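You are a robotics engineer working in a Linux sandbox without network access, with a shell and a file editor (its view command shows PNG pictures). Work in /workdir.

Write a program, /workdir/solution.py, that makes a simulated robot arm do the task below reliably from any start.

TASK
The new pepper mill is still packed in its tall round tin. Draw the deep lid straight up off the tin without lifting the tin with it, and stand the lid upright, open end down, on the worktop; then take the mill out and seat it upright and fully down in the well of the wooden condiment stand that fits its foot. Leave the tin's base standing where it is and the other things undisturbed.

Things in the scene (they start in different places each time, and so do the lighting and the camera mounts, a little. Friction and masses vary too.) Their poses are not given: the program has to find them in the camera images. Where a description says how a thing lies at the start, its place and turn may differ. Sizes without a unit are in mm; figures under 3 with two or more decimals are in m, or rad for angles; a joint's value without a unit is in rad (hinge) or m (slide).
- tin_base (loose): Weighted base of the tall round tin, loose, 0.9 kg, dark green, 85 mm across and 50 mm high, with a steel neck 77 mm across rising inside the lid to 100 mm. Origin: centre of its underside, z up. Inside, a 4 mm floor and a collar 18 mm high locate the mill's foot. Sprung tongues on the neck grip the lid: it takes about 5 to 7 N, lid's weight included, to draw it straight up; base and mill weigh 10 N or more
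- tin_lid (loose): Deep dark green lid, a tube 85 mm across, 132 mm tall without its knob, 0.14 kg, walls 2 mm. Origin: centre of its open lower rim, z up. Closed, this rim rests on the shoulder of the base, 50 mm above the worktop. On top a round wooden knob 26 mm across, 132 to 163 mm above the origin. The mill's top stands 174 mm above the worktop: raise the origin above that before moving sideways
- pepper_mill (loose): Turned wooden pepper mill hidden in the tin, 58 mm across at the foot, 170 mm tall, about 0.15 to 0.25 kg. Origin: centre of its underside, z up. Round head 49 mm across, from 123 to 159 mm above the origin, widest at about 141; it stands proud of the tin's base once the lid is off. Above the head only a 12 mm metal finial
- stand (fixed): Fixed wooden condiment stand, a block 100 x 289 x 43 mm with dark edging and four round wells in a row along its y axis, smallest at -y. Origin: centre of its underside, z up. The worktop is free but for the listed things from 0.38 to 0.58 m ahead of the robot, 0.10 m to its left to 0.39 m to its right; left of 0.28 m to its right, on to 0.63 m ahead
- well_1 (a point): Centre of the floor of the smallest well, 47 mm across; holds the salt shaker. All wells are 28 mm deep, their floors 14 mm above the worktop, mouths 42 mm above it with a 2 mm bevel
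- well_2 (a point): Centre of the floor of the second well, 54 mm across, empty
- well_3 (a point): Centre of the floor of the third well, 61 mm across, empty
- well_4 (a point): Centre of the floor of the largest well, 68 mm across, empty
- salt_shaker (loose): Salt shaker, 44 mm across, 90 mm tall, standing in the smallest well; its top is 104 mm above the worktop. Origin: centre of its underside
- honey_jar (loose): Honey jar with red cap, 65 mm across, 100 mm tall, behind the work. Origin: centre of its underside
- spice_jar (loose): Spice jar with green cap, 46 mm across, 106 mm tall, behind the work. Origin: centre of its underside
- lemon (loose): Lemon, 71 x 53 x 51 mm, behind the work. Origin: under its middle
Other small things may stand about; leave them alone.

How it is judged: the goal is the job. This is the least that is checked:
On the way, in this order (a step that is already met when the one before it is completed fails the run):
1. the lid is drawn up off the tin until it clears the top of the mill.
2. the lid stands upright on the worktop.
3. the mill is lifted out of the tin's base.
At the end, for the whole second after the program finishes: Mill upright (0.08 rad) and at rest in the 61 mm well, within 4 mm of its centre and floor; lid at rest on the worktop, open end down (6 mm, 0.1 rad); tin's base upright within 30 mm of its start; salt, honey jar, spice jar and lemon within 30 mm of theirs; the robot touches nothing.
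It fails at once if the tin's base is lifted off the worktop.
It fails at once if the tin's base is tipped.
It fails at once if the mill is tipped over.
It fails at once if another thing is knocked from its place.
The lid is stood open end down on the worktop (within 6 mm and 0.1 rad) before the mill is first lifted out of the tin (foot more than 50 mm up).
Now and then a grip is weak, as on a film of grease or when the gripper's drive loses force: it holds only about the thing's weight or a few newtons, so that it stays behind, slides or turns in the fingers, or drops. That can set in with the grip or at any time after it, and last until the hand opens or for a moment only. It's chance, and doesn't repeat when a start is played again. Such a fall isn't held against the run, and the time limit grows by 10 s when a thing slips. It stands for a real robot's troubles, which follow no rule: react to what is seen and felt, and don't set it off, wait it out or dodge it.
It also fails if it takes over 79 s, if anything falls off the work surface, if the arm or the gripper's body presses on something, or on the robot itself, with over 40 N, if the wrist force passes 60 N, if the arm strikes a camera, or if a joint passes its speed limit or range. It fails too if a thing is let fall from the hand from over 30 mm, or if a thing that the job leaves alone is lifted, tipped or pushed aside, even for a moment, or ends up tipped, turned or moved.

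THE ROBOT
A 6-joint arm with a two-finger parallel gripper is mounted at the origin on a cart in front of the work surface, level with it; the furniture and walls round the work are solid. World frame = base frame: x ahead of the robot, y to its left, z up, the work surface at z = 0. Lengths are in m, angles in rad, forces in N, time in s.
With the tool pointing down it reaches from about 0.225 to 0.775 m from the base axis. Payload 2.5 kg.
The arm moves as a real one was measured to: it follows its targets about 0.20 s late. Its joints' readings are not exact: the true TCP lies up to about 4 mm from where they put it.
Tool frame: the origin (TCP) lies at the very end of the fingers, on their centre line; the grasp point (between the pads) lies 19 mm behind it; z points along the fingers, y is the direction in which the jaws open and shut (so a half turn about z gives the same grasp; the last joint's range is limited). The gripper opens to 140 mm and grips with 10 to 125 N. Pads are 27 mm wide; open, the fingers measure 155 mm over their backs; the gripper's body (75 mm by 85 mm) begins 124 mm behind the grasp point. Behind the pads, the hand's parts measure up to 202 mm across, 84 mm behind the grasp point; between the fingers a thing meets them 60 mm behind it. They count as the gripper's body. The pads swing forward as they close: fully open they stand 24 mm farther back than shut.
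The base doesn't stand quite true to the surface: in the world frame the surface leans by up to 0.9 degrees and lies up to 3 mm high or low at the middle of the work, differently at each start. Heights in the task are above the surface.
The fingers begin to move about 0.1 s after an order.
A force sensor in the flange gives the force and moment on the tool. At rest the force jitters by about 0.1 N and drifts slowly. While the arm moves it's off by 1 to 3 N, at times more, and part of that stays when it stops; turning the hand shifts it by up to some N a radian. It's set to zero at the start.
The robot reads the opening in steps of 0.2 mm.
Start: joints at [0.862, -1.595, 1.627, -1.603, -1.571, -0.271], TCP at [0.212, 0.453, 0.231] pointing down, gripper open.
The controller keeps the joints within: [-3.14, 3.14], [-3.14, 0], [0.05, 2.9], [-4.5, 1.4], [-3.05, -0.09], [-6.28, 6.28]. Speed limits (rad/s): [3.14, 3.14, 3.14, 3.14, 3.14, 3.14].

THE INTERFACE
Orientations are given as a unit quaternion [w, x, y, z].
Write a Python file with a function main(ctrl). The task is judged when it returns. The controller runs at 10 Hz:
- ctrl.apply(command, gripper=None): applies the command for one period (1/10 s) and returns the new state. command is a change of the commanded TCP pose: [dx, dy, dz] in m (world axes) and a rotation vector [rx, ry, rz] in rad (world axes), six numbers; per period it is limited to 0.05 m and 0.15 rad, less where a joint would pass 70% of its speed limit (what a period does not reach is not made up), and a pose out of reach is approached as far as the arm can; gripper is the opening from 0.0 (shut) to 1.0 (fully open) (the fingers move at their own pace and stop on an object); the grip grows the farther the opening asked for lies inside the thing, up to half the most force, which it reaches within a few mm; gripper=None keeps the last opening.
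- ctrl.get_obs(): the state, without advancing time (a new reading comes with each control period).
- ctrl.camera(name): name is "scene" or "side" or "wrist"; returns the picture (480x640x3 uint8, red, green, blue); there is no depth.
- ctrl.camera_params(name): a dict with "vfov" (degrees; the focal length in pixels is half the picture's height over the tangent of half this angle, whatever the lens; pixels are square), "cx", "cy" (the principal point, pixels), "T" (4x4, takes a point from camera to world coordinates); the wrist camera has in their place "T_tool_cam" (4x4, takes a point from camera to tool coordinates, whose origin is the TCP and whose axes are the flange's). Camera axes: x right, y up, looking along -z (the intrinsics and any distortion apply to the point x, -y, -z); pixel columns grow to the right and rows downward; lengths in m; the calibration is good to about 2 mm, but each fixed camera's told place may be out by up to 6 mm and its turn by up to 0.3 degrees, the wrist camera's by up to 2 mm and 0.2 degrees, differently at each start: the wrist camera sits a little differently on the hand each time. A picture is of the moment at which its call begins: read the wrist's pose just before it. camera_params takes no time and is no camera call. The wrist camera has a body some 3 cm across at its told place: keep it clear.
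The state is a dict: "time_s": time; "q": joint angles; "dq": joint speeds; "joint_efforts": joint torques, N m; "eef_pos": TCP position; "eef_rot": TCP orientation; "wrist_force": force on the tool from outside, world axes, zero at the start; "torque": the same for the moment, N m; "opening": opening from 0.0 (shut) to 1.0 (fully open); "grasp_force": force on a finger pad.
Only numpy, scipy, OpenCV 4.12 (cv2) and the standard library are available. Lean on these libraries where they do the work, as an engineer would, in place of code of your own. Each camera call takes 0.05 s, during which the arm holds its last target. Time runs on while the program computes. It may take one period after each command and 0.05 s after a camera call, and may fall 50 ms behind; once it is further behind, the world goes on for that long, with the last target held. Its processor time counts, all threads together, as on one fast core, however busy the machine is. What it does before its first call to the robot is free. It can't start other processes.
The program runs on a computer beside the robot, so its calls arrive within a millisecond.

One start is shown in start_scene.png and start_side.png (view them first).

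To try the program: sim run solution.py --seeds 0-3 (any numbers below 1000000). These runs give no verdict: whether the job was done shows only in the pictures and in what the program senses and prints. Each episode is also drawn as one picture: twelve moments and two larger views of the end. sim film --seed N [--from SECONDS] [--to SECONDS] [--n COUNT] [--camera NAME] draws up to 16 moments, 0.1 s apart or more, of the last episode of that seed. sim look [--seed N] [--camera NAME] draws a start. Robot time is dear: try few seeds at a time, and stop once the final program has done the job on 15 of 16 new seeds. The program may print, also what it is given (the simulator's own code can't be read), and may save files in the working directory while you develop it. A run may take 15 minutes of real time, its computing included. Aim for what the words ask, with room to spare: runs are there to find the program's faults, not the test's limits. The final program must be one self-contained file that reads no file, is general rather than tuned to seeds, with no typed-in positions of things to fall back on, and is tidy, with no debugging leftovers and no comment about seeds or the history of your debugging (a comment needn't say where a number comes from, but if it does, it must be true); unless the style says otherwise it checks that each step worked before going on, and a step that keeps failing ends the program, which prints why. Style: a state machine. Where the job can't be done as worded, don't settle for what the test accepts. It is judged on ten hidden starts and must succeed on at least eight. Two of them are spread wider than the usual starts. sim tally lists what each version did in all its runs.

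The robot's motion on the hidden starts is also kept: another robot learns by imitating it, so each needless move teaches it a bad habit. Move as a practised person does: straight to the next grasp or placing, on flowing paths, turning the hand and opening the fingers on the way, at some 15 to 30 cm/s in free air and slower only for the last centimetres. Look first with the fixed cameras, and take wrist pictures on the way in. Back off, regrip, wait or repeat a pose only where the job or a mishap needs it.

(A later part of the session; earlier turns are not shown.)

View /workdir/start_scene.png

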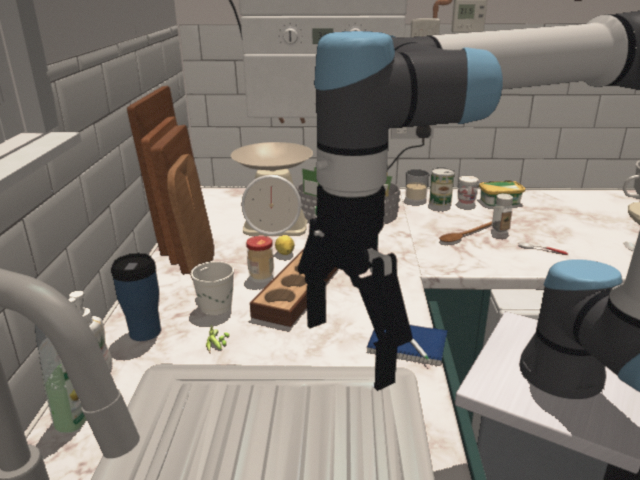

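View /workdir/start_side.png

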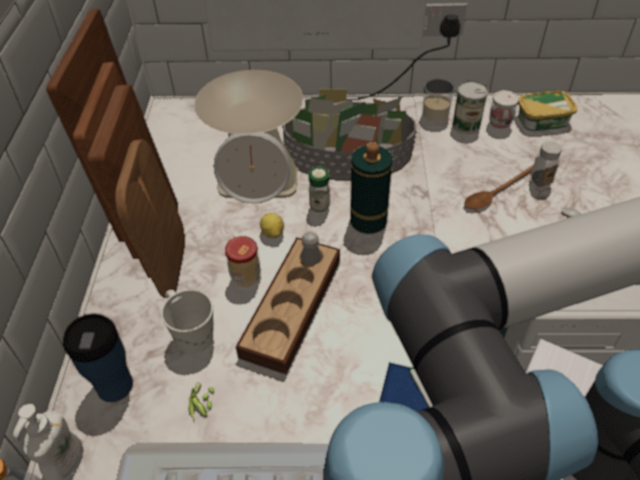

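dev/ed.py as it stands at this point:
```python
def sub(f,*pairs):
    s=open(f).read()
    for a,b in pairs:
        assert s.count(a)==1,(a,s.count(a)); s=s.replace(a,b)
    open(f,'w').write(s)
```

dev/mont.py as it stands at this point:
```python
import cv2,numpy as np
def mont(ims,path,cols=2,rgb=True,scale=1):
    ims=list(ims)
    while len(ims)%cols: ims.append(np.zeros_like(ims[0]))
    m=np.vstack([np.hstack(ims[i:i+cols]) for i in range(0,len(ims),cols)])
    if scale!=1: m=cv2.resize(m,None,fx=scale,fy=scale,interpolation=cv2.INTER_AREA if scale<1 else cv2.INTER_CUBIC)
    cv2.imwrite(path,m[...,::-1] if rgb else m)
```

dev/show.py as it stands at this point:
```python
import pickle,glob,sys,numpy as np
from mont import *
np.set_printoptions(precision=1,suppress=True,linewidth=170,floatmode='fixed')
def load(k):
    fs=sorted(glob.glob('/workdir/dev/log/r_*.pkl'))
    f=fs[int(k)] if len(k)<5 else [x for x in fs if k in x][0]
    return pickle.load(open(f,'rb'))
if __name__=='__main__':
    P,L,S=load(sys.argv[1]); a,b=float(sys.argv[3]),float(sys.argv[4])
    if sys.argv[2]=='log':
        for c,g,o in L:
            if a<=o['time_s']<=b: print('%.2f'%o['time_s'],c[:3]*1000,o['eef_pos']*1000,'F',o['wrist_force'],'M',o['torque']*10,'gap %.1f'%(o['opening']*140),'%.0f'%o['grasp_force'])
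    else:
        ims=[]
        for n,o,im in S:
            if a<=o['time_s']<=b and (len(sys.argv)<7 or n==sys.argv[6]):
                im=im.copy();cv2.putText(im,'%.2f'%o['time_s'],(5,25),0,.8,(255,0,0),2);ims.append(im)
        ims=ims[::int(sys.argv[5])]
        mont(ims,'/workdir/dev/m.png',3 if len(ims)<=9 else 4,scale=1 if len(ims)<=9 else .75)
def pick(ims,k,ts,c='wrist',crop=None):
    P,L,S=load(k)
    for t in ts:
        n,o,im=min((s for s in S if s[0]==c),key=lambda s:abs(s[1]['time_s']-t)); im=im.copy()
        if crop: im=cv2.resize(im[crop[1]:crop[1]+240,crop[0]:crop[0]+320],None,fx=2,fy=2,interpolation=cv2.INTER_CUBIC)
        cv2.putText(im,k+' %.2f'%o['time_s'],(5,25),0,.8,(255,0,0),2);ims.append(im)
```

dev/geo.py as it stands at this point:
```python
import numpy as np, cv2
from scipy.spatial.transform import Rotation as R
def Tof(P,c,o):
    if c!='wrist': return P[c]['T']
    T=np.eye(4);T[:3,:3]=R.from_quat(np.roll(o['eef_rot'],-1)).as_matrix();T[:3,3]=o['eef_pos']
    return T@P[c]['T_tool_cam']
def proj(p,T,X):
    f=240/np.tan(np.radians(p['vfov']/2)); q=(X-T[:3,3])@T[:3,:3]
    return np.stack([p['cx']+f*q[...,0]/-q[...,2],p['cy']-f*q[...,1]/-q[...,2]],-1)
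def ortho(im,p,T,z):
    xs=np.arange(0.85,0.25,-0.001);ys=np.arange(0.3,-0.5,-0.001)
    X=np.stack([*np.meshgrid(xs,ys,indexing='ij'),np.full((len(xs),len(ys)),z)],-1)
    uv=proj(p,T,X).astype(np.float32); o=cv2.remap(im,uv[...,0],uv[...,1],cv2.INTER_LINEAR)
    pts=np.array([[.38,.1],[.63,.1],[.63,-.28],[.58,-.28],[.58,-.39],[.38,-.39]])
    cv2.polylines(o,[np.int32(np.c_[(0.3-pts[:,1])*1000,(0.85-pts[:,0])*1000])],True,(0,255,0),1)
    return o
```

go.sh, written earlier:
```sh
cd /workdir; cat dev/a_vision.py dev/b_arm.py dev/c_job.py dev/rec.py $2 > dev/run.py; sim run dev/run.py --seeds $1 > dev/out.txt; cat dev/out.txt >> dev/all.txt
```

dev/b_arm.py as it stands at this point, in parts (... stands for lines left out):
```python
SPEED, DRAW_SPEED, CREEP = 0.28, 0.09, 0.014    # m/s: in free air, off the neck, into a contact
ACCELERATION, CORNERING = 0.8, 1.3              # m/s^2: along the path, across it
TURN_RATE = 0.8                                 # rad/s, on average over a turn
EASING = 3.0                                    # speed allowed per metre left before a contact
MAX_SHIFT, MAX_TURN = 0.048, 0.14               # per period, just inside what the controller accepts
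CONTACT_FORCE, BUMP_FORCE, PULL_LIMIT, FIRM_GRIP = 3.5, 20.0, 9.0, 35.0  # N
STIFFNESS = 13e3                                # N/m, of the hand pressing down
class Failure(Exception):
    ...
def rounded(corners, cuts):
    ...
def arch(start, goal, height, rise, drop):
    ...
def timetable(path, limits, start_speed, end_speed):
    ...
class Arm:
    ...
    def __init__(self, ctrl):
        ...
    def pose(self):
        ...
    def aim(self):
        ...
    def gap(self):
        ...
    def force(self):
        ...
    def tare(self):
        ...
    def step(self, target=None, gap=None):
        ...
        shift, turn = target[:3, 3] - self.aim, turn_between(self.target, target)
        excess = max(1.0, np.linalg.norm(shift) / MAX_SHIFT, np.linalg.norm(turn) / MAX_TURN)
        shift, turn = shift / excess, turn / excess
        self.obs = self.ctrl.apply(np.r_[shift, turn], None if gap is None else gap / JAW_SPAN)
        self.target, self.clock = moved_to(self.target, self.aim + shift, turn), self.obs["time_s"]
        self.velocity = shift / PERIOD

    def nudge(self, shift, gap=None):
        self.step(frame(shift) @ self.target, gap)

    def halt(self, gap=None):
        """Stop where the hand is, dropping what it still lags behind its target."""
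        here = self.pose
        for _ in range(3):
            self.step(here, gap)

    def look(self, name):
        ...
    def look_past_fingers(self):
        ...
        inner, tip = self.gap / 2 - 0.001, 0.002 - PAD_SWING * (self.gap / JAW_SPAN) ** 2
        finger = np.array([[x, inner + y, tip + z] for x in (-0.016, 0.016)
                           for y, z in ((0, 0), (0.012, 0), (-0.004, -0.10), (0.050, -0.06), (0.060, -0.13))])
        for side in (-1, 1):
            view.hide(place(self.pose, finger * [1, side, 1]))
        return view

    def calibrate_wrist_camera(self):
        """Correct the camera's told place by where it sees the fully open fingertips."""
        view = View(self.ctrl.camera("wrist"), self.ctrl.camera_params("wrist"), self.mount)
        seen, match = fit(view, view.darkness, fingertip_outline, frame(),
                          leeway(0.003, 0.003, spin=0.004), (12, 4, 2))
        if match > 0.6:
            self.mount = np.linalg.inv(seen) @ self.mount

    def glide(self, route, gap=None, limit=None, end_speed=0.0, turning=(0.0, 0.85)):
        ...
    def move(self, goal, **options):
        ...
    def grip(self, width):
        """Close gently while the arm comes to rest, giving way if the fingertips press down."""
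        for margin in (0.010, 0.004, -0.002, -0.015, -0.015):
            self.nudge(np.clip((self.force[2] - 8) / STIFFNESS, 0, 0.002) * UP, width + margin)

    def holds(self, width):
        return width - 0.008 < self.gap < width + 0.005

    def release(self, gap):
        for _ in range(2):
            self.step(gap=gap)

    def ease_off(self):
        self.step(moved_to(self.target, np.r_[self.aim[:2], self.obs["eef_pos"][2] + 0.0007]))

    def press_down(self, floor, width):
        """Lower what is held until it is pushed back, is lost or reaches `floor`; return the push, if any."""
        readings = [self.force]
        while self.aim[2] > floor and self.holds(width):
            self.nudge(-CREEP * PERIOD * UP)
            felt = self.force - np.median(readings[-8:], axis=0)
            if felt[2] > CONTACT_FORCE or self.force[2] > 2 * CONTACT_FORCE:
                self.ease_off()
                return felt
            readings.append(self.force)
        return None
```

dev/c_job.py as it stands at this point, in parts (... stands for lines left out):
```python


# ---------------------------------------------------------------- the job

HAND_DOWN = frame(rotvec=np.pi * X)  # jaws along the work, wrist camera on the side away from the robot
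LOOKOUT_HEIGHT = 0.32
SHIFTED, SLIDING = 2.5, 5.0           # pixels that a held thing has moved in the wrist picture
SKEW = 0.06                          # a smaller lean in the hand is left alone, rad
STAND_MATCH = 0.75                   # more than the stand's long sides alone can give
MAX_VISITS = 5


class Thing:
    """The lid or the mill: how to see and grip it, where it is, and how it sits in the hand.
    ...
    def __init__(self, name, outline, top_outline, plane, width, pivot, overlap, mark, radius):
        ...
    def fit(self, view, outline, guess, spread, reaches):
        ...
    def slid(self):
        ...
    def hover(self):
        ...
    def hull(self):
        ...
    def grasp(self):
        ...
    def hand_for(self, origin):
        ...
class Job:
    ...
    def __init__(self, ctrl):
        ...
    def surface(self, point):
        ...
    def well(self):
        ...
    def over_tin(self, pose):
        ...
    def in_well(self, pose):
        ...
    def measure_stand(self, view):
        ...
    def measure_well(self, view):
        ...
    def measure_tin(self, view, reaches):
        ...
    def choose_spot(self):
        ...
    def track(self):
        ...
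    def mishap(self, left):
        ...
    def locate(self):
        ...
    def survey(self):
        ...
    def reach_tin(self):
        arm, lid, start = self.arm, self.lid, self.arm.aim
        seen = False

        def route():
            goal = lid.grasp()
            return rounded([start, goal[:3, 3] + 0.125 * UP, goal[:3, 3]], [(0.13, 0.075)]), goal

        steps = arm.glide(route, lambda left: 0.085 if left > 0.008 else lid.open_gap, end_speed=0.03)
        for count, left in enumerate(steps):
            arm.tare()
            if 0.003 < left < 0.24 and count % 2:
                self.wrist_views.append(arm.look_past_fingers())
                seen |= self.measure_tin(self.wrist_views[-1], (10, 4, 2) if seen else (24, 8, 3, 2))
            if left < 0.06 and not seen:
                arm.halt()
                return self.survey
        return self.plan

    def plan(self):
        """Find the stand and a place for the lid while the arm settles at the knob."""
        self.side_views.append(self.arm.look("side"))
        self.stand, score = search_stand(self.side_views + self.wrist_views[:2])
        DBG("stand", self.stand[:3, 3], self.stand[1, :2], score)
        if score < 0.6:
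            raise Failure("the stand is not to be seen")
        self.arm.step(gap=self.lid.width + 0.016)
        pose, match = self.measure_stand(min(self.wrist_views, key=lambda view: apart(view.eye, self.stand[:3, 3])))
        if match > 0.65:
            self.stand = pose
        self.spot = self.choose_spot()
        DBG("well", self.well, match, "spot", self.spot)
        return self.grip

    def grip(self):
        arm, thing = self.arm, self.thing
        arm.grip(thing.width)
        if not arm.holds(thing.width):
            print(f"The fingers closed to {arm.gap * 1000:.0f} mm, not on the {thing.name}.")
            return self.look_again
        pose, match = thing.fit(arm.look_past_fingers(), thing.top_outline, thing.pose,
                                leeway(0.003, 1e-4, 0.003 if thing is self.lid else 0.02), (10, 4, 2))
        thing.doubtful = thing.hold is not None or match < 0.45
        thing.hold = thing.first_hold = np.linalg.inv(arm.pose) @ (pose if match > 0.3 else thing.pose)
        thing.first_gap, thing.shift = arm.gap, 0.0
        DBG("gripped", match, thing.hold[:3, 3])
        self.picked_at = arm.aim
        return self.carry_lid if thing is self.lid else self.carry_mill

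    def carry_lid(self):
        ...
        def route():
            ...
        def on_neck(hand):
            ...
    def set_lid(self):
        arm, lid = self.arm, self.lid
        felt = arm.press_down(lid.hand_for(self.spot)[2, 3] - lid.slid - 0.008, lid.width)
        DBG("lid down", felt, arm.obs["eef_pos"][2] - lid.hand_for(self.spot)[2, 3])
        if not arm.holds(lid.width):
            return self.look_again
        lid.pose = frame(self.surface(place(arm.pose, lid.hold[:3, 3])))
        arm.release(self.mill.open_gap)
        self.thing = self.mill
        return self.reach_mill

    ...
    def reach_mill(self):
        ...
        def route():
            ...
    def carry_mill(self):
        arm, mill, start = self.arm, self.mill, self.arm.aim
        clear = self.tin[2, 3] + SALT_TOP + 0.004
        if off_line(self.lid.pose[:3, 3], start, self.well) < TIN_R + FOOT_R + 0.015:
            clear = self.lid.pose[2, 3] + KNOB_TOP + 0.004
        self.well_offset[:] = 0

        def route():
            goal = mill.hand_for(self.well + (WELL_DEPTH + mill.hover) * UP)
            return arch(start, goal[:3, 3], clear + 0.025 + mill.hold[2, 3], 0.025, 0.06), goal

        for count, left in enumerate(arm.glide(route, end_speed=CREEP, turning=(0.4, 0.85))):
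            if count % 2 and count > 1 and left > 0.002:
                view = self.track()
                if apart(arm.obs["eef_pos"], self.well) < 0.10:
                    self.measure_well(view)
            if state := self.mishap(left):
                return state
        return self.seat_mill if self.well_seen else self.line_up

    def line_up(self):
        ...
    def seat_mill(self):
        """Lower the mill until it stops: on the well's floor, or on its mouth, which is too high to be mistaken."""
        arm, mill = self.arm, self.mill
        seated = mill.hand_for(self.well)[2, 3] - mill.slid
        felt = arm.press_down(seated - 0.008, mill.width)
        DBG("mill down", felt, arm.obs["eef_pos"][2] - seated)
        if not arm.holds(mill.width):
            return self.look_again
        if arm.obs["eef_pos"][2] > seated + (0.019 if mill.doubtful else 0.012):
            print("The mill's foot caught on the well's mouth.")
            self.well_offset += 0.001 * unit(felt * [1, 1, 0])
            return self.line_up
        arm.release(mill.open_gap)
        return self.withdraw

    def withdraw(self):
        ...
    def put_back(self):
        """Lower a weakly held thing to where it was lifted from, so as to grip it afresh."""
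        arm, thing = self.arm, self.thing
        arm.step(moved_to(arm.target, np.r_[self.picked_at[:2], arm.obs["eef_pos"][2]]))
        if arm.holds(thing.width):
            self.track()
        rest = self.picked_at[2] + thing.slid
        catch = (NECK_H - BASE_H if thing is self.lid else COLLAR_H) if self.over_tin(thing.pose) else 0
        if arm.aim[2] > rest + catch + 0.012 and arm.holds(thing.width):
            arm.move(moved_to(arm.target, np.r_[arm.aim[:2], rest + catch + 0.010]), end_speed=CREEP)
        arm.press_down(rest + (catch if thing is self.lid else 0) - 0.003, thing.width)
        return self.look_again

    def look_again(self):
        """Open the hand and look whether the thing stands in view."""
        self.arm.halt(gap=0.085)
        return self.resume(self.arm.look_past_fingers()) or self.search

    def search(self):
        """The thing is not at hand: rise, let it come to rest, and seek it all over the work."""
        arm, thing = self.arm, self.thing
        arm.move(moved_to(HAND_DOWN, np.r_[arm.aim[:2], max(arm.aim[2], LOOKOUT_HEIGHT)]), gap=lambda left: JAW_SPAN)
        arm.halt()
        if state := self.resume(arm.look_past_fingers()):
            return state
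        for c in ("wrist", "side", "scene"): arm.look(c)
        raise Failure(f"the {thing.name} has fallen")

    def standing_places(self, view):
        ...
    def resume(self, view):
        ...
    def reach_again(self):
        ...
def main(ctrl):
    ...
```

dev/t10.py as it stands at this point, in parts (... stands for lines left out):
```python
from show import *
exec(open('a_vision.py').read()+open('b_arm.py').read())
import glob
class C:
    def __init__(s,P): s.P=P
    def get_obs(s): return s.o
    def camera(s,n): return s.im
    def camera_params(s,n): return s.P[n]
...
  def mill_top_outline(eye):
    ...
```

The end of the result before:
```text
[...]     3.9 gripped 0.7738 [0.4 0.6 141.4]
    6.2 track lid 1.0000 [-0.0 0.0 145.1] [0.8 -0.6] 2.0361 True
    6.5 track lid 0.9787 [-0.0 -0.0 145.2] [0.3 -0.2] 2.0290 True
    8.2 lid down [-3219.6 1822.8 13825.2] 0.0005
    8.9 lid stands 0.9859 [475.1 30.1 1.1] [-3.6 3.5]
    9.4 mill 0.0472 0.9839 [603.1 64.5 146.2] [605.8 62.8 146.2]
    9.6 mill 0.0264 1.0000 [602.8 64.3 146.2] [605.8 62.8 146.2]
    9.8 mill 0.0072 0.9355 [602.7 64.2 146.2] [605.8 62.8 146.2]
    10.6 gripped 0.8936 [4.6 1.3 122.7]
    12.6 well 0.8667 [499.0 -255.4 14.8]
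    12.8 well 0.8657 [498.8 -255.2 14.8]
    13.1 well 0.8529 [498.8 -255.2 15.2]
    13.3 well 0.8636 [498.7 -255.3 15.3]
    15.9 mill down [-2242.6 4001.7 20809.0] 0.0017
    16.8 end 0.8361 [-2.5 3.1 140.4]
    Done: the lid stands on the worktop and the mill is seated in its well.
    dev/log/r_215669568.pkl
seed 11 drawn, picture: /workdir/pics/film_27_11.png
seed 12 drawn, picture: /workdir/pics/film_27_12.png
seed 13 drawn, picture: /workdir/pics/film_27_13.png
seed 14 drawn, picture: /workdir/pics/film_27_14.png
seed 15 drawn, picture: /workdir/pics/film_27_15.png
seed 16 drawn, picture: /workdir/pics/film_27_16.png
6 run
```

```bash
cd /workdir/dev; python3 - <<'E'
from ed import sub
s=open('c_job.py').read()
def between(a,b):
    i=s.index(a); return s[i:s.index(b,i)]
sub('b_arm.py',
('''        for margin in (0.010, 0.004, -0.002, -0.015, -0.015):
''','''        margins = (0.010, 0.004, -0.002, -0.015, -0.015)
        for margin in margins[2:] if self.gap < width + 0.014 else margins:
'''),
('''    def press_down(self, floor, width):
        """Lower what is held until it is pushed back, is lost or reaches `floor`; return the push, if any."""
        readings = [self.force]
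        while self.aim[2] > floor and self.holds(width):
            self.nudge(-CREEP * PERIOD * UP)
''','''    def press_down(self, lowest, width):
        """Lower what is held until it is pushed back, is lost or gets to `lowest`; return the push, if any."""
        readings = [self.force]
        while self.aim[2] > lowest[2] and self.holds(width):
            self.step(moved_to(self.target, np.r_[lowest[:2], self.aim[2] - CREEP * PERIOD]))
'''),
('''    def nudge(self, shift, gap=None):
        self.step(frame(shift) @ self.target, gap)

''',''),
('self.nudge(np.clip((self.force[2] - 8) / STIFFNESS, 0, 0.002) * UP, width + margin)','self.step(frame(np.clip((self.force[2] - 8) / STIFFNESS, 0, 0.002) * UP) @ self.target, width + margin)'),
('''    def ease_off(self):
        self.step(moved_to(self.target, np.r_[self.aim[:2], self.obs["eef_pos"][2] + 0.0007]))

''',''),
('self.ease_off()','self.step(moved_to(self.target, np.r_[self.aim[:2], self.obs["eef_pos"][2] + 0.0007]))'),
)
sub('c_job.py',
('lambda left: 0.085 if left > 0.008 else lid.open_gap, end_speed=0.03)','lambda left: LOOKING_GAP, end_speed=0.03)'),
('if 0.003 < left < 0.24 and count % 2:','if 0.005 < left < 0.24 and count % 2:'),
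('''                return self.survey
        return self.plan''','''                return self.survey
        self.measure_tin(arm.look_past_fingers(), (6, 2))
        arm.step(lid.grasp(), lid.width + 0.010)
        return self.plan'''),
('self.lid.width + 0.016','self.lid.width + 0.004'),
('halt(gap=0.085)','halt(gap=LOOKING_GAP)'),
('LOOKOUT_HEIGHT = 0.32\n','LOOKOUT_HEIGHT = 0.32\nLOOKING_GAP = 0.085                  # the wrist camera sees the whole lid between the fingers\n'),
('arm.press_down(lid.hand_for(self.spot)[2, 3] - lid.slid - 0.008, lid.width)','arm.press_down(lid.hand_for(self.spot)[:3, 3] - (lid.slid + 0.008) * UP, lid.width)'),
('''        seated = mill.hand_for(self.well)[2, 3] - mill.slid
        felt = arm.press_down(seated - 0.008, mill.width)
        DBG("mill down", felt, arm.obs["eef_pos"][2] - seated)''','''        seated = mill.hand_for(self.well + self.well_offset)[:3, 3] - mill.slid * UP
        felt = arm.press_down(seated - 0.008 * UP, mill.width)
        DBG("mill down", felt, arm.obs["eef_pos"] - seated)'''),
('> seated + (0.019','> seated[2] + (0.019'),
('count > 1 and left > 0.002:','count > 1:'),
('arm.press_down(rest + (catch if thing is self.lid else 0) - 0.003, thing.width)','arm.press_down(np.r_[arm.aim[:2], rest + (catch if thing is self.lid else 0) - 0.003], thing.width)'),
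)
E
cat > inj.py <<'E'


_main2 = main
def main(ctrl):
    """Test wrapper: FAULT=(kind, thing, trigger)"""
    kind, thing, cond = FAULT
    class Inj:
        def __init__(s): s.on=False; s.done=False; s.n=0; s.p0=None; s.g=None; s.top=0
        def fix(s,o):
            if s.on and kind=='weak': o=dict(o); o['grasp_force']=min(o['grasp_force'],12.)
            return o
        def apply(s,c,gripper=None):
            if gripper is not None:
                s.g=gripper
                if s.on and gripper>0.45: s.on=False
            if s.on and kind=='drop':
                s.n+=1
                gripper=(0.24 if thing=='lid' else 0.40) if s.n<=2 else s.g
            o=ctrl.apply(c,gripper); gap=o['opening']*140
            if not s.done and o['grasp_force']>50 and (gap<30)==(thing=='lid'):
                if s.p0 is None: s.p0=o['eef_pos'].copy()
                d=o['eef_pos']-s.p0; s.top=max(s.top,d[2])
                if cond(np.hypot(*d[:2]),d[2],s.top): s.on=s.done=True; print('INJECT',o['time_s'],d)
            return s.fix(o)
        def get_obs(s): return s.fix(ctrl.get_obs())
        camera_params=staticmethod(ctrl.camera_params); camera=staticmethod(ctrl.camera)
    _main2(Inj())
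E
cat > inj.sh <<'E'
cd /workdir; (cat dev/inj.py; echo "FAULT=$2") > dev/inj_now.py; sh dev/go.sh $1 dev/inj_now.py; echo "== $2"; sed -n '1,2p;/INJECT/,$p' dev/out.txt | grep -v "track.*False\| well 0\."
E
sh inj.sh 12 "('weak','lid',lambda r,z,t:z>.07)"; sh inj.sh 13 "('weak','mill',lambda r,z,t:z>.03)";  sh inj.sh 14 "('drop','lid',lambda r,z,t:r>.1 and z<.03)"; sh inj.sh 12 "('drop','mill',lambda r,z,t:z>.01)"
```

```text
== ('weak','lid',lambda r,z,t:z>.07)
seed 12: ran (22.75 s)
  peaks (forces smoothed over 0.04 s; joint_speed as a share of its limit): {'wrist_N': 20.07, 'joint_speed': 0.28}
    INJECT 5.35 [ 0.00036848 -0.00020773  0.09389991]
    The grip on the lid is weak; setting it back.
    5.3 STATE put_back
    5.5 track lid 0.7440 [2.5 0.5 141.3] [-15.9 -2.4] 0.1477 True
    7.3 STATE look_again
    7.7 again 0.9412 [547.3 -107.7 48.7] [547.1 -107.7 198.7] [-1.6 -0.1]
    7.7 again 0.9412 [547.3 -107.7 48.9] [547.1 -107.7 198.9] [-1.7 -0.0]
    7.7 again 0.9412 [547.4 -107.7 49.0] [547.1 -107.7 199.0] [-1.7 0.1]
    7.7 again 0.3158 [547.3 -108.1 102.8] [547.2 -108.1 252.8] [-0.3 -0.1]
    7.7 STATE reach_again
    8.3 STATE grip
    8.9 gripped 0.6548 [-0.2 0.2 141.7]
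    8.9 STATE carry_lid
    9.2 track lid 0.6250 [0.1 0.2 141.7] [-1.7 1.0] 0.1910 True
    9.5 track lid 0.7143 [0.2 0.1 141.7] [-2.5 1.1] 0.1239 True
    9.8 track lid 0.7143 [0.7 0.3 141.7] [-3.7 0.9] 0.5741 True
    10.2 track lid 0.7143 [0.4 0.2 141.7] [-4.4 0.8] 0.1605 True
    10.6 track lid 0.9211 [1.3 0.3 141.7] [-11.7 -1.2] 0.2470 True
    10.9 track lid 0.9868 [1.6 0.6 141.7] [-14.7 -3.3] 0.3703 True
    11.2 track lid 0.9868 [1.6 0.7 141.7] [-14.8 -3.4] 0.3937 True
    11.6 track lid 0.9868 [1.6 0.7 141.7] [-14.9 -3.6] 0.4027 True
    11.8 STATE set_lid
    13.3 lid down [-2377.2 959.0 14088.9] -0.0009
    13.5 STATE reach_mill
    13.9 lid stands 1.0000 [485.7 9.8 -3.0] [-15.4 4.7]
    14.5 mill 0.0524 0.8852 [550.6 -106.4 144.1] [547.2 -108.1 144.0]
    14.7 mill 0.0298 0.9194 [550.4 -106.3 144.1] [547.2 -108.1 144.0]
    14.9 mill 0.0088 0.9194 [550.1 -106.4 144.1] [547.2 -108.1 144.0]
    15.1 STATE grip
    15.7 gripped 1.0000 [1.1 0.9 122.8]
    15.7 STATE carry_mill
    18.1 STATE seat_mill
    20.6 mill down [-300.9 2456.2 12639.6] [0.5 -0.1 0.9]
    20.8 STATE withdraw
    21.4 end 0.8065 [0.7 2.9 140.0]
    Done: the lid stands on the worktop and the mill is seated in its well.
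    dev/log/r_215862494.pkl
seed 12 drawn, picture: /workdir/pics/film_28_12.png
1 run
== ('weak','mill',lambda r,z,t:z>.03)
seed 13: ran (22.95 s)
  peaks (forces smoothed over 0.04 s; joint_speed as a share of its limit): {'wrist_N': 27.71, 'joint_speed': 0.32}
    INJECT 10.7 [ 2.66547069e-05 -1.02545865e-04  5.09186075e-02]
    The grip on the mill is weak; setting it back.
    10.7 STATE put_back
    10.8 track mill 0.9733 [-2.8 1.1 122.8] [20.2 -5.1] 0.0603 True
    13.8 STATE look_again
    14.2 again 0.9032 [605.1 -45.2 4.1] [607.9 -44.2 145.1] [19.9 7.5]
    14.2 again 0.5968 [615.1 -43.9 18.0] [614.4 -43.0 159.0] [-5.3 6.3]
    14.2 STATE reach_again
    14.3 STATE grip
    14.8 gripped 1.0000 [-3.1 1.1 122.5]
    14.8 STATE carry_mill
    15.3 track mill 1.0000 [-3.1 1.1 122.6] [21.8 -5.2] 0.0761 True
    15.6 track mill 0.9733 [-2.5 1.2 122.5] [18.1 -5.9] 0.0091 True
    15.8 track mill 0.9867 [-2.7 1.0 122.7] [18.6 -4.6] 0.0496 True
    16.1 track mill 1.0000 [-3.2 1.0 122.7] [21.9 -4.3] 0.1368 True
    16.3 track mill 0.9600 [-3.2 1.1 123.0] [21.9 -4.9] 0.2037 True
    16.6 track mill 0.6800 [-3.5 0.8 122.9] [23.7 -3.5] 0.2695 True
    16.8 track mill 0.7067 [-3.5 0.6 123.0] [23.6 -1.8] 0.2455 True
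    17.1 track mill 0.7200 [-3.0 1.2 122.6] [20.8 -5.8] 0.1545 True
    17.3 track mill 0.8000 [-2.8 0.9 122.5] [20.0 -4.3] 0.1303 True
    17.4 STATE seat_mill
    20.8 mill down [-1839.0 3975.9 22561.4] [0.9 -0.3 1.3]
    21.0 STATE withdraw
    21.6 end 0.7581 [3.3 1.4 141.7]
    Done: the lid stands on the worktop and the mill is seated in its well.
    dev/log/r_216001561.pkl
seed 13 drawn, picture: /workdir/pics/film_29_13.png
1 run
== ('drop','lid',lambda r,z,t:r>.1 and z<.03)
seed 14: ran (18.0 s)
  peaks (forces smoothed over 0.04 s; joint_speed as a share of its limit): {'wrist_N': 12.22, 'joint_speed': 0.23}
    INJECT 5.9 [ 0.12175062 -0.02808922  0.02544549]
    The lid slipped out of the fingers.
    6.2 STATE look_again
    6.5 again 0.0000 [463.3 38.0 46.9] [463.3 38.0 196.9] [0.0 0.0]
    6.5 again 0.0000 [463.1 38.0 61.9] [463.1 38.0 211.9] [0.0 0.0]
    6.5 again 0.0000 [463.0 38.0 76.9] [463.0 38.0 226.9] [0.0 0.0]
    6.5 again 0.0000 [462.8 38.1 91.9] [462.8 38.1 241.9] [0.0 0.0]
    6.5 again 0.8857 [581.0 -2.2 -1.5] [579.0 -1.9 148.5] [-13.1 2.2]
    6.5 STATE reach_mill
    7.0 lid stands 0.9315 [581.1 -1.9 -1.6] [-12.7 2.3]
    7.3 mill 0.0476 1.0000 [458.9 36.9 141.9] [462.1 38.1 141.9]
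    7.5 mill 0.0267 1.0000 [459.1 36.7 141.9] [462.1 38.1 141.9]
    7.7 mill 0.0073 0.9677 [458.9 36.5 141.9] [462.1 38.1 141.9]
    7.9 STATE grip
    8.4 gripped 1.0000 [4.7 -2.0 122.6]
    8.4 STATE carry_mill
    The grip on the mill is weak; setting it back.
    8.7 STATE put_back
    8.8 track mill 1.0000 [4.8 -1.9 129.7] [-35.5 15.5] 5.7826 True
    8.8 STATE look_again
    9.2 again 0.9194 [464.7 39.8 1.0] [459.7 39.5 141.9] [-35.2 -1.5]
    9.2 again 0.5806 [473.4 41.3 15.1] [466.0 40.5 155.9] [-52.1 -5.9]
    9.2 STATE reach_again
    9.4 STATE grip
    10.0 gripped 1.0000 [4.9 -1.0 122.5]
    10.0 STATE carry_mill
    10.4 track mill 0.7447 [4.8 -0.1 124.0] [-35.2 8.6] 2.4005 True
    10.7 track mill 1.0000 [3.4 -6.4 124.7] [-27.6 47.9] 2.7197 True
    10.9 track mill 0.9333 [3.3 -6.3 125.8] [-29.4 47.6] 2.8214 True
    11.2 track mill 0.9733 [3.2 -6.5 126.3] [-30.2 49.3] 2.7620 True
    11.4 track mill 0.6579 [3.9 -8.4 126.2] [-34.9 61.6] 2.8327 True
    11.7 track mill 0.6533 [3.0 -6.4 125.7] [-28.1 48.9] 2.7514 True
    11.9 track mill 0.6933 [3.4 -6.0 126.0] [-31.3 46.4] 2.7823 True
    12.2 track mill 0.7333 [3.0 -6.3 126.3] [-29.8 48.4] 2.7566 True
    12.4 track mill 0.7733 [3.5 -6.0 125.8] [-31.3 46.4] 2.7656 True
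    12.4 STATE seat_mill
    15.8 mill down [-968.3 636.9 3564.3] [0.5 -0.0 3.6]
    16.1 STATE withdraw
    16.7 end 0.8548 [-5.7 -0.1 140.3]
    Done: the lid stands on the worktop and the mill is seated in its well.
    dev/log/r_216134595.pkl
seed 14 drawn, picture: /workdir/pics/film_30_14.png
1 run
== ('drop','mill',lambda r,z,t:z>.01)
seed 12: ran (27.25 s)
  peaks (forces smoothed over 0.04 s; joint_speed as a share of its limit): {'wrist_N': 21.72, 'joint_speed': 0.28}
    INJECT 10.65 [-4.98164645e-04  7.70345831e-05  2.23517570e-02]
    10.9 track mill 0.2892 [0.8 1.0 122.8] [-8.7 -6.2] 0.2362 True
    The mill slipped out of the fingers.
    10.9 STATE look_again
    11.3 again 1.0000 [548.5 -111.2 3.9] [561.2 -112.7 144.3] [90.4 -10.5]
    11.3 again 0.7419 [559.3 -108.8 17.4] [565.1 -111.4 158.3] [40.9 -17.9]
    11.3 STATE reach_again
    12.3 STATE grip
    12.8 gripped 0.0000 [-13.3 -1.6 122.0]
    12.8 STATE carry_mill
    13.3 track mill 0.0000 [-13.3 -1.6 122.0] [91.7 10.9] 0.0000 True
    13.6 track mill 0.6111 [-9.7 -2.8 122.0] [63.9 15.3] 18.0883 True
    The grip on the mill is weak; setting it back.
    13.6 STATE put_back
    13.7 track mill 0.6438 [-10.0 -2.7 122.0] [60.6 15.6] 18.7323 True
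    16.8 STATE look_again
    17.1 again 0.9355 [550.5 -109.6 3.1] [549.9 -107.9 144.1] [-3.7 12.0]
    17.1 again 0.5000 [560.9 -110.3 17.3] [557.4 -107.3 158.2] [-24.9 21.7]
    17.1 STATE reach_again
    18.6 STATE grip
    19.2 gripped 1.0000 [0.8 0.5 122.7]
    19.2 STATE carry_mill
    19.6 track mill 1.0000 [0.4 0.5 123.7] [-4.6 -2.0] 0.1976 True
    19.9 track mill 0.9600 [-0.5 2.1 124.4] [-1.2 -11.3] 0.2392 True
    20.1 track mill 0.9867 [-0.7 1.7 125.1] [-1.8 -8.8] 0.2666 True
    20.4 track mill 0.9467 [-0.8 1.8 125.4] [-1.4 -9.2] 0.2329 True
    20.6 track mill 0.9600 [-0.9 1.6 125.5] [-1.2 -8.0] 0.2091 True
    20.9 track mill 0.9733 [-0.8 1.6 125.3] [-1.2 -7.8] 0.1620 True
    21.1 track mill 0.9733 [-0.7 1.8 125.8] [-2.8 -9.0] 0.1492 True
    21.4 track mill 0.9737 [-0.7 1.8 125.8] [-3.3 -9.0] 0.1777 True
    21.5 STATE seat_mill
    25.1 mill down [-1015.6 3525.9 16680.8] [0.7 -0.2 1.1]
    25.3 STATE withdraw
    25.9 end 0.8710 [1.3 1.8 140.4]
    Done: the lid stands on the worktop and the mill is seated in its well.
    dev/log/r_216284731.pkl
seed 12 drawn, picture: /workdir/pics/film_31_12.png
1 run
```

```bash
cd /workdir/dev; python3 - <<'E'
from ed import sub
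sub('b_arm.py',
('    def calibrate_wrist_camera','''    def look_when_still(self):
        """A wrist picture taken once nothing in view rocks or rolls any more, or after some seconds."""
        view = self.look_past_fingers()
        for _ in range(16):
            self.step()
            self.step()
            last, view = view, self.look_past_fingers()
            if np.sum(np.abs(cv2.blur(view.colours[1] - last.colours[1], (3, 3))) > 0.12) < 25:
                break
        return view

    def calibrate_wrist_camera'''))
sub('c_job.py',
('self.resume(self.arm.look_past_fingers()) or','self.resume(self.arm.look_when_still()) or'),
('state := self.resume(arm.look_past_fingers())','state := self.resume(arm.look_when_still())'),
('''        thing.doubtful = thing.hold is not None or match < 0.45
        thing.hold = thing.first_hold = np.linalg.inv(arm.pose) @ (pose if match > 0.3 else thing.pose)
''','''        if match < 0.3:
            print(f"The {thing.name} does not sit in the fingers as expected.")
            return self.look_again
        thing.doubtful = thing.hold is not None or match < 0.45
        thing.hold = thing.first_hold = np.linalg.inv(arm.pose) @ pose
'''))
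E
sh inj.sh 12-13 "('drop','lid',lambda r,z,t:r>.07)" | cut -c1-150 | grep -v track; cp ../pics/$(ls -t ../pics | grep _12 | head -1) a.png; cp ../pics/$(ls -t ../pics | grep _13 | head -1) b.png; sh inj.sh 12-13 "('drop','mill',lambda r,z,t:r>.07)"| grep -v track;  cp ../pics/$(ls -t ../pics | grep _12 | head -1) c.png; cp ../pics/$(ls -t ../pics | grep _13 | head -1) d.png; python3 -c "
from mont import *
mont([cv2.imread(x+'.png')[675:] for x in 'abcd'],'m.png',1,False)"
```

View /workdir/dev/m.png

```text
== ('drop','lid',lambda r,z,t:r>.07)
seed 12: ran (9.85 s)
  peaks (forces smoothed over 0.04 s; joint_speed as a share of its limit): {'wrist_N': 4.82, 'joint_speed': 0.28}
    INJECT 5.9 [-0.03423049  0.06551328  0.15400379]
    The lid slipped out of the fingers.
    6.2 STATE look_again
    7.2 again 0.1765 [548.7 -105.5 35.1] [548.6 -105.6 185.1] [-0.8 -0.3]
    7.2 again 0.0000 [548.4 -108.4 64.1] [548.4 -108.4 214.1] [0.0 0.0]
    7.2 again 0.0000 [548.2 -108.4 79.1] [548.2 -108.4 229.1] [0.0 0.0]
    7.2 again 0.0000 [548.0 -108.3 94.1] [548.0 -108.3 244.1] [0.0 0.0]
    7.2 again 0.1842 [492.3 -55.8 -2.6] [490.8 -54.7 147.4] [-9.9 7.2]
    7.2 STATE search
    8.4 again 0.1373 [550.2 -108.6 32.4] [550.2 -108.5 182.4] [-0.3 0.6]
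    8.4 again 0.1373 [555.1 -110.8 62.9] [555.0 -110.8 212.9] [-1.1 0.4]
    8.4 again 0.0000 [548.2 -108.4 79.1] [548.2 -108.4 229.1] [0.0 0.0]
    8.4 again 0.0000 [548.0 -108.3 94.1] [548.0 -108.3 244.1] [0.0 0.0]
    8.4 again 0.1447 [491.4 -55.4 -2.3] [490.5 -54.7 147.7] [-6.4 4.8]
    Stopped: the lid has fallen.
    dev/log/r_216373624.pkl
seed 13: ran (10.15 s)
  peaks (forces smoothed over 0.04 s; joint_speed as a share of its limit): {'wrist_N': 4.81, 'joint_speed': 0.32}
  printed:
    0.0 STATE locate
    0.1 tin [600.0 -50.0 50.0] 0.9396 [69.7 -13.5 -222.0]
    0.1 STATE reach_tin
    2.1 lid 0.9868 [607.8 -46.0 198.8] [1.2 -7.0]
    2.4 lid 0.9737 [607.2 -45.4 199.0] [0.2 -4.8]
    2.6 lid 0.9868 [606.7 -45.0 199.6] [-0.1 -4.7]
    2.9 lid 0.9868 [606.1 -45.1 199.8] [-0.9 -4.1]
    3.1 lid 1.0000 [605.8 -45.1 199.9] [-0.4 -4.7]
    3.4 lid 1.0000 [605.7 -45.2 200.0] [-1.0 -4.7]
    3.5 STATE plan
    3.5 stand [460.0 -300.0 0.0] [-104.5 994.5] 0.8753
    3.6 well [462.2 -279.1 14.0] 0.0000 spot [490.0 25.0 0.2]
    3.6 STATE grip
    4.2 gripped 0.7602 [0.0 -0.7 141.4]
    4.2 STATE carry_lid
    INJECT 5.8 [-0.06292643  0.03840076  0.15467114]
    The lid slipped out of the fingers.
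    6.0 STATE look_again
    7.7 again 0.0000 [605.8 -44.5 50.0] [605.8 -44.5 200.0] [0.0 0.0]
    7.7 again 0.0000 [605.8 -44.6 65.0] [605.8 -44.6 215.0] [0.0 0.0]
    7.7 again 0.0000 [605.8 -44.7 80.0] [605.8 -44.7 230.0] [0.0 0.0]
    7.7 again 0.0000 [605.8 -44.7 95.0] [605.8 -44.7 245.0] [0.0 0.0]
    7.7 again 0.2237 [531.3 182.8 -0.4] [542.1 179.5 149.2] [71.7 -21.9]
    7.7 STATE search
    8.7 again 0.0000 [605.8 -44.5 50.0] [605.8 -44.5 200.0] [0.0 0.0]
    8.7 again 0.0000 [605.8 -44.6 65.0] [605.8 -44.6 215.0] [0.0 0.0]
    8.7 again 0.0000 [605.8 -44.7 80.0] [605.8 -44.7 230.0] [0.0 0.0]
    8.7 again 0.0000 [605.8 -44.7 95.0] [605.8 -44.7 245.0] [0.0 0.0]
    8.7 again 0.2237 [358.0 74.8 -0.0] [358.0 62.8 149.5] [0.3 -79.6]
    Stopped: the lid has fallen.
    dev/log/r_216385219.pkl
seed 12 drawn, picture: /workdir/pics/film_33_12.png
seed 13 drawn, picture: /workdir/pics/film_33_13.png
2 run
== ('drop','mill',lambda r,z,t:r>.07)
seed 12: ran (15.95 s)
  peaks (forces smoothed over 0.04 s; joint_speed as a share of its limit): {'wrist_N': 15.78, 'joint_speed': 0.28}
    INJECT 11.4 [-0.02325182 -0.06878938  0.12730137]
    The mill slipped out of the fingers.
    11.7 STATE look_again
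    13.1 again 0.0000 [490.0 -315.0 12.9] [490.0 -315.0 153.9] [0.0 0.0]
    13.1 again 0.0000 [500.0 -305.0 41.0] [500.0 -305.0 182.0] [0.0 0.0]
    13.1 STATE search
    14.5 again 0.1613 [503.2 -372.3 13.4] [503.1 -372.3 154.4] [-0.4 -0.5]
    14.5 again 0.0000 [500.0 -350.0 41.2] [500.0 -350.0 182.2] [0.0 0.0]
    Stopped: the mill has fallen.
    dev/log/r_216507297.pkl
seed 13: ran (15.85 s)
  peaks (forces smoothed over 0.04 s; joint_speed as a share of its limit): {'wrist_N': 25.48, 'joint_speed': 0.32}
  printed:
    0.0 STATE locate
    0.1 tin [600.0 -50.0 50.0] 0.9396 [69.7 -13.5 -222.0]
    0.1 STATE reach_tin
    2.1 lid 0.9868 [607.8 -46.0 198.8] [1.2 -7.0]
    2.4 lid 0.9737 [607.2 -45.4 199.0] [0.2 -4.8]
    2.6 lid 0.9868 [606.7 -45.0 199.6] [-0.1 -4.7]
    2.9 lid 0.9868 [606.1 -45.1 199.8] [-0.9 -4.1]
    3.1 lid 1.0000 [605.8 -45.1 199.9] [-0.4 -4.7]
    3.4 lid 1.0000 [605.7 -45.2 200.0] [-1.0 -4.7]
    3.5 STATE plan
    3.5 stand [460.0 -300.0 0.0] [-104.5 994.5] 0.8753
    3.6 well [462.2 -279.1 14.0] 0.0000 spot [490.0 25.0 0.2]
    3.6 STATE grip
    4.2 gripped 0.7602 [0.0 -0.7 141.4]
    4.2 STATE carry_lid
    7.2 STATE set_lid
    7.8 lid down [-4187.1 -87.6 20721.3] -0.0001
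    8.0 STATE reach_mill
    8.4 lid stands 0.9857 [490.0 24.7 0.8] [0.1 -4.9]
    9.0 mill 0.0504 1.0000 [608.5 -43.9 145.1] [605.7 -45.0 145.0]
    9.2 mill 0.0285 1.0000 [608.3 -43.8 145.1] [605.7 -45.0 145.0]
    9.4 mill 0.0082 0.9355 [607.7 -43.8 145.1] [605.7 -45.0 145.0]
    9.6 STATE grip
    10.2 gripped 1.0000 [-3.6 0.8 122.7]
    10.2 STATE carry_mill
    INJECT 11.3 [-0.03774918 -0.06314195  0.12738908]
    The mill slipped out of the fingers.
    11.6 STATE look_again
    12.9 again 0.0000 [500.0 -320.0 12.6] [500.0 -320.0 153.6] [0.0 0.0]
    12.9 STATE search
    14.4 again 0.0000 [510.0 -295.0 40.7] [510.0 -295.0 181.7] [0.0 0.0]
    14.4 again 0.1774 [682.1 -148.9 -0.4] [682.7 -149.5 140.6] [4.6 -4.7]
    Stopped: the mill has fallen.
    dev/log/r_216511536.pkl
seed 12 drawn, picture: /workdir/pics/film_35_12.png
seed 13 drawn, picture: /workdir/pics/film_35_13.png
2 run
```

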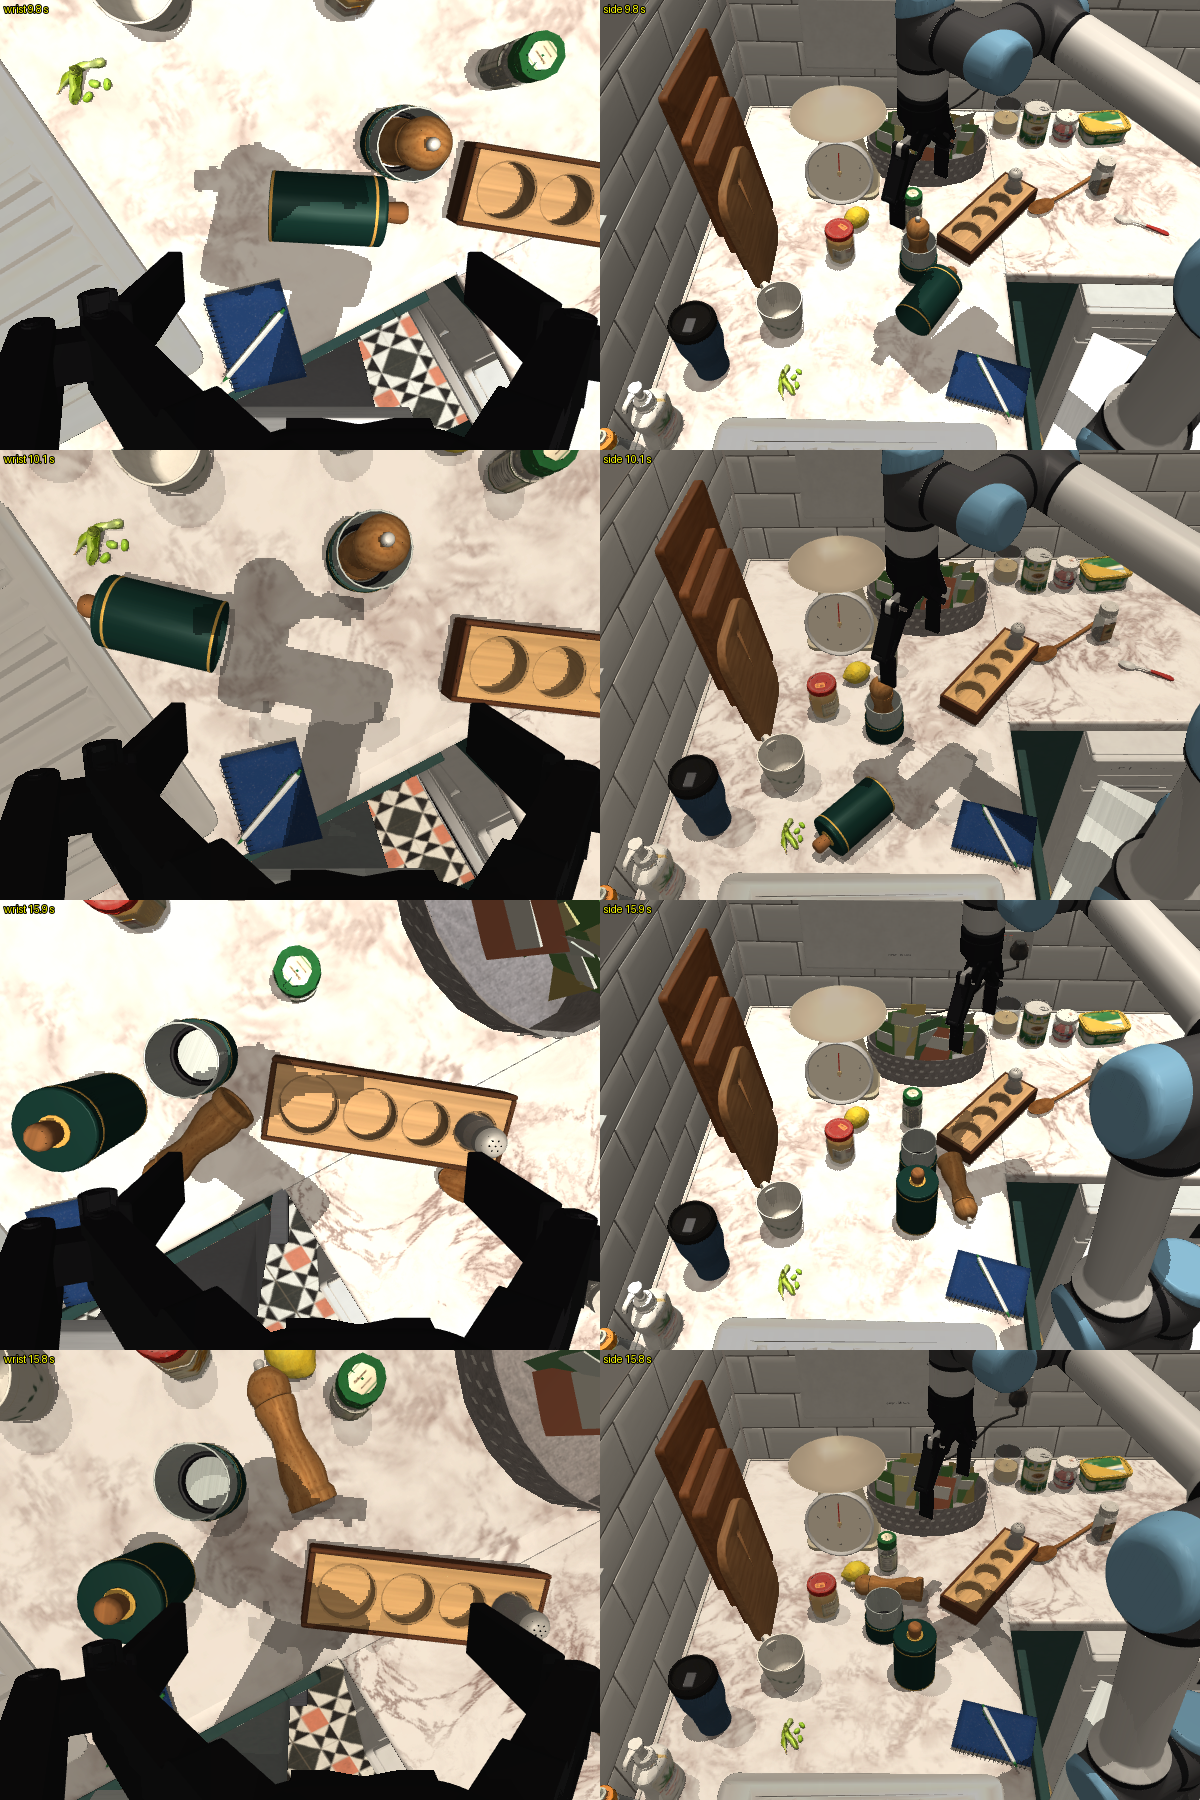

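```bash
cd /workdir/dev; cat > t11.py <<'E'
from show import *
DBG=lambda *a:0
exec(open('a_vision.py').read()+open('b_arm.py').read()+open('c_job.py').read())
from geo import Tof
import glob
seen=set();ims=[]
for f in sorted(glob.glob('log/*.pkl'))[::-1]:
  P,L,S=pickle.load(open(f,'rb')); key=round(P['side']['T'][0,3],5)
  if key in seen: continue
  seen.add(key)
  V=[(c,View(im,P[c],Tof(P,c,o)),o) for c,o,im in S[1:12]]
  sd=[v for c,v,o in V if c=='side'][:2]; wr=[v for c,v,o in V if c=='wrist'][:2]
  st,sc=search_stand(sd+wr)
  wood=np.max([view.map(view.wood * (view.colours[0] > 0.25), STAND_H * UP) for view in sd+wr],0)
  e=[wood[apart(GRID, place(st, y * Y)) < 0.025].mean() for y in (SALT_Y, -SALT_Y)]
  i=[k for k,l in enumerate(L) if l[2]['grasp_force']>50][0]; z=L[i-3][2]['wrist_force'][2]
  pull=max(z-l[2]['wrist_force'][2] for l in L[i:i+10])
  room=np.min([room_from_groceries(v) for v in sd],0)
  print(f[-11:],st[:2,3]*1000,'yaw %.2f sc %.2f ends %.2f %.2f pull %.1f'%(np.arctan2(st[1,0],st[0,0]),sc,*e,pull))
  g=np.dstack([np.uint8(np.clip(room*5000,0,255))]*3); g[(off_stand(GRID,st)==0)]//=np.array([1,2,3],np.uint8)
  cv2.rectangle(g,(42,24),(140,74),(0,255,0));ims.append(g[::-1,::-1])
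mont(ims,'m.png',4,scale=2)
rng=np.random.default_rng(0);j=Job.__new__(Job);room_from_groceries=lambda v:np.ones(GRID.shape[:2]);j.side_views=[0];bad=n=hi=0
while n<1500:
  left=rng.random()<.5
  j.tin=frame([rng.uniform(.42,.63),rng.uniform(-.13,.1) if left else rng.uniform(-.37,-.15),0])
  j.stand=frame([rng.uniform(.42,.64),rng.uniform(-.4,-.15) if left else rng.uniform(-.12,.1),0],[0,0,rng.uniform(-.45,.45)])
  if off_stand(j.tin[:3,3],j.stand)<.06: continue
  n+=1
  try: s=j.choose_spot(); hi+=off_line(s,j.tin[:3,3],j.well)<TIN_R+FOOT_R+.015
  except Failure: bad+=1; print(j.tin[:2,3]*1000,j.stand[:2,3]*1000)
print(bad,hi,n)
E
python3 t11.py
```

View /workdir/dev/m.png

```text
6511536.pkl [ 460.0 -300.0] yaw -0.10 sc 0.88 ends 0.23 1.00 pull 3.5
6507297.pkl [ 480.0 -325.0] yaw -0.10 sc 0.87 ends 0.28 1.00 pull 4.0
6134595.pkl [ 510.0 -190.0] yaw 0.21 sc 0.91 ends 0.28 1.00 pull 4.0
5679497.pkl [620.0 -35.0] yaw -0.21 sc 0.93 ends 0.53 1.00 pull 3.4
5669568.pkl [ 500.0 -275.0] yaw -0.10 sc 0.92 ends 0.43 1.00 pull 4.1
5601870.pkl [560.0  -5.0] yaw -0.21 sc 0.92 ends 0.37 1.00 pull 4.0
5377144.pkl [540.0 -30.0] yaw -0.21 sc 0.94 ends 0.36 1.00 pull 4.0
5333657.pkl [ 515.0 -255.0] yaw 0.10 sc 0.89 ends 0.23 1.00 pull 4.0
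5331246.pkl [605.0 -85.0] yaw 0.10 sc 0.94 ends 0.52 1.00 pull 3.7
5318452.pkl [ 475.0 -295.0] yaw -0.10 sc 0.83 ends 0.23 0.72 pull 3.4
5312203.pkl [455.0  40.0] yaw 0.00 sc 0.95 ends 0.40 1.00 pull 4.1
4641413.pkl [480.0  60.0] yaw -0.21 sc 0.95 ends 0.49 1.00 pull 4.1
4639914.pkl [485.0  20.0] yaw -0.21 sc 0.97 ends 0.39 1.00 pull 3.8
4636132.pkl [ 460.0 -320.0] yaw -0.10 sc 0.90 ends 0.34 1.00 pull 3.9
4622267.pkl [ 525.0 -230.0] yaw 0.00 sc 0.91 ends 0.23 1.00 pull 2.4
3934434.pkl [ 475.0 -320.0] yaw 0.21 sc 0.94 ends 0.22 1.00 pull 3.1
3930212.pkl [460.0  50.0] yaw -0.21 sc 0.96 ends 0.32 1.00 pull 4.0
[ 464.8 -340.4] [501.3 -86.3]
[ 434.7 -339.7] [ 503.7 -112.3]
2 22 1500
```

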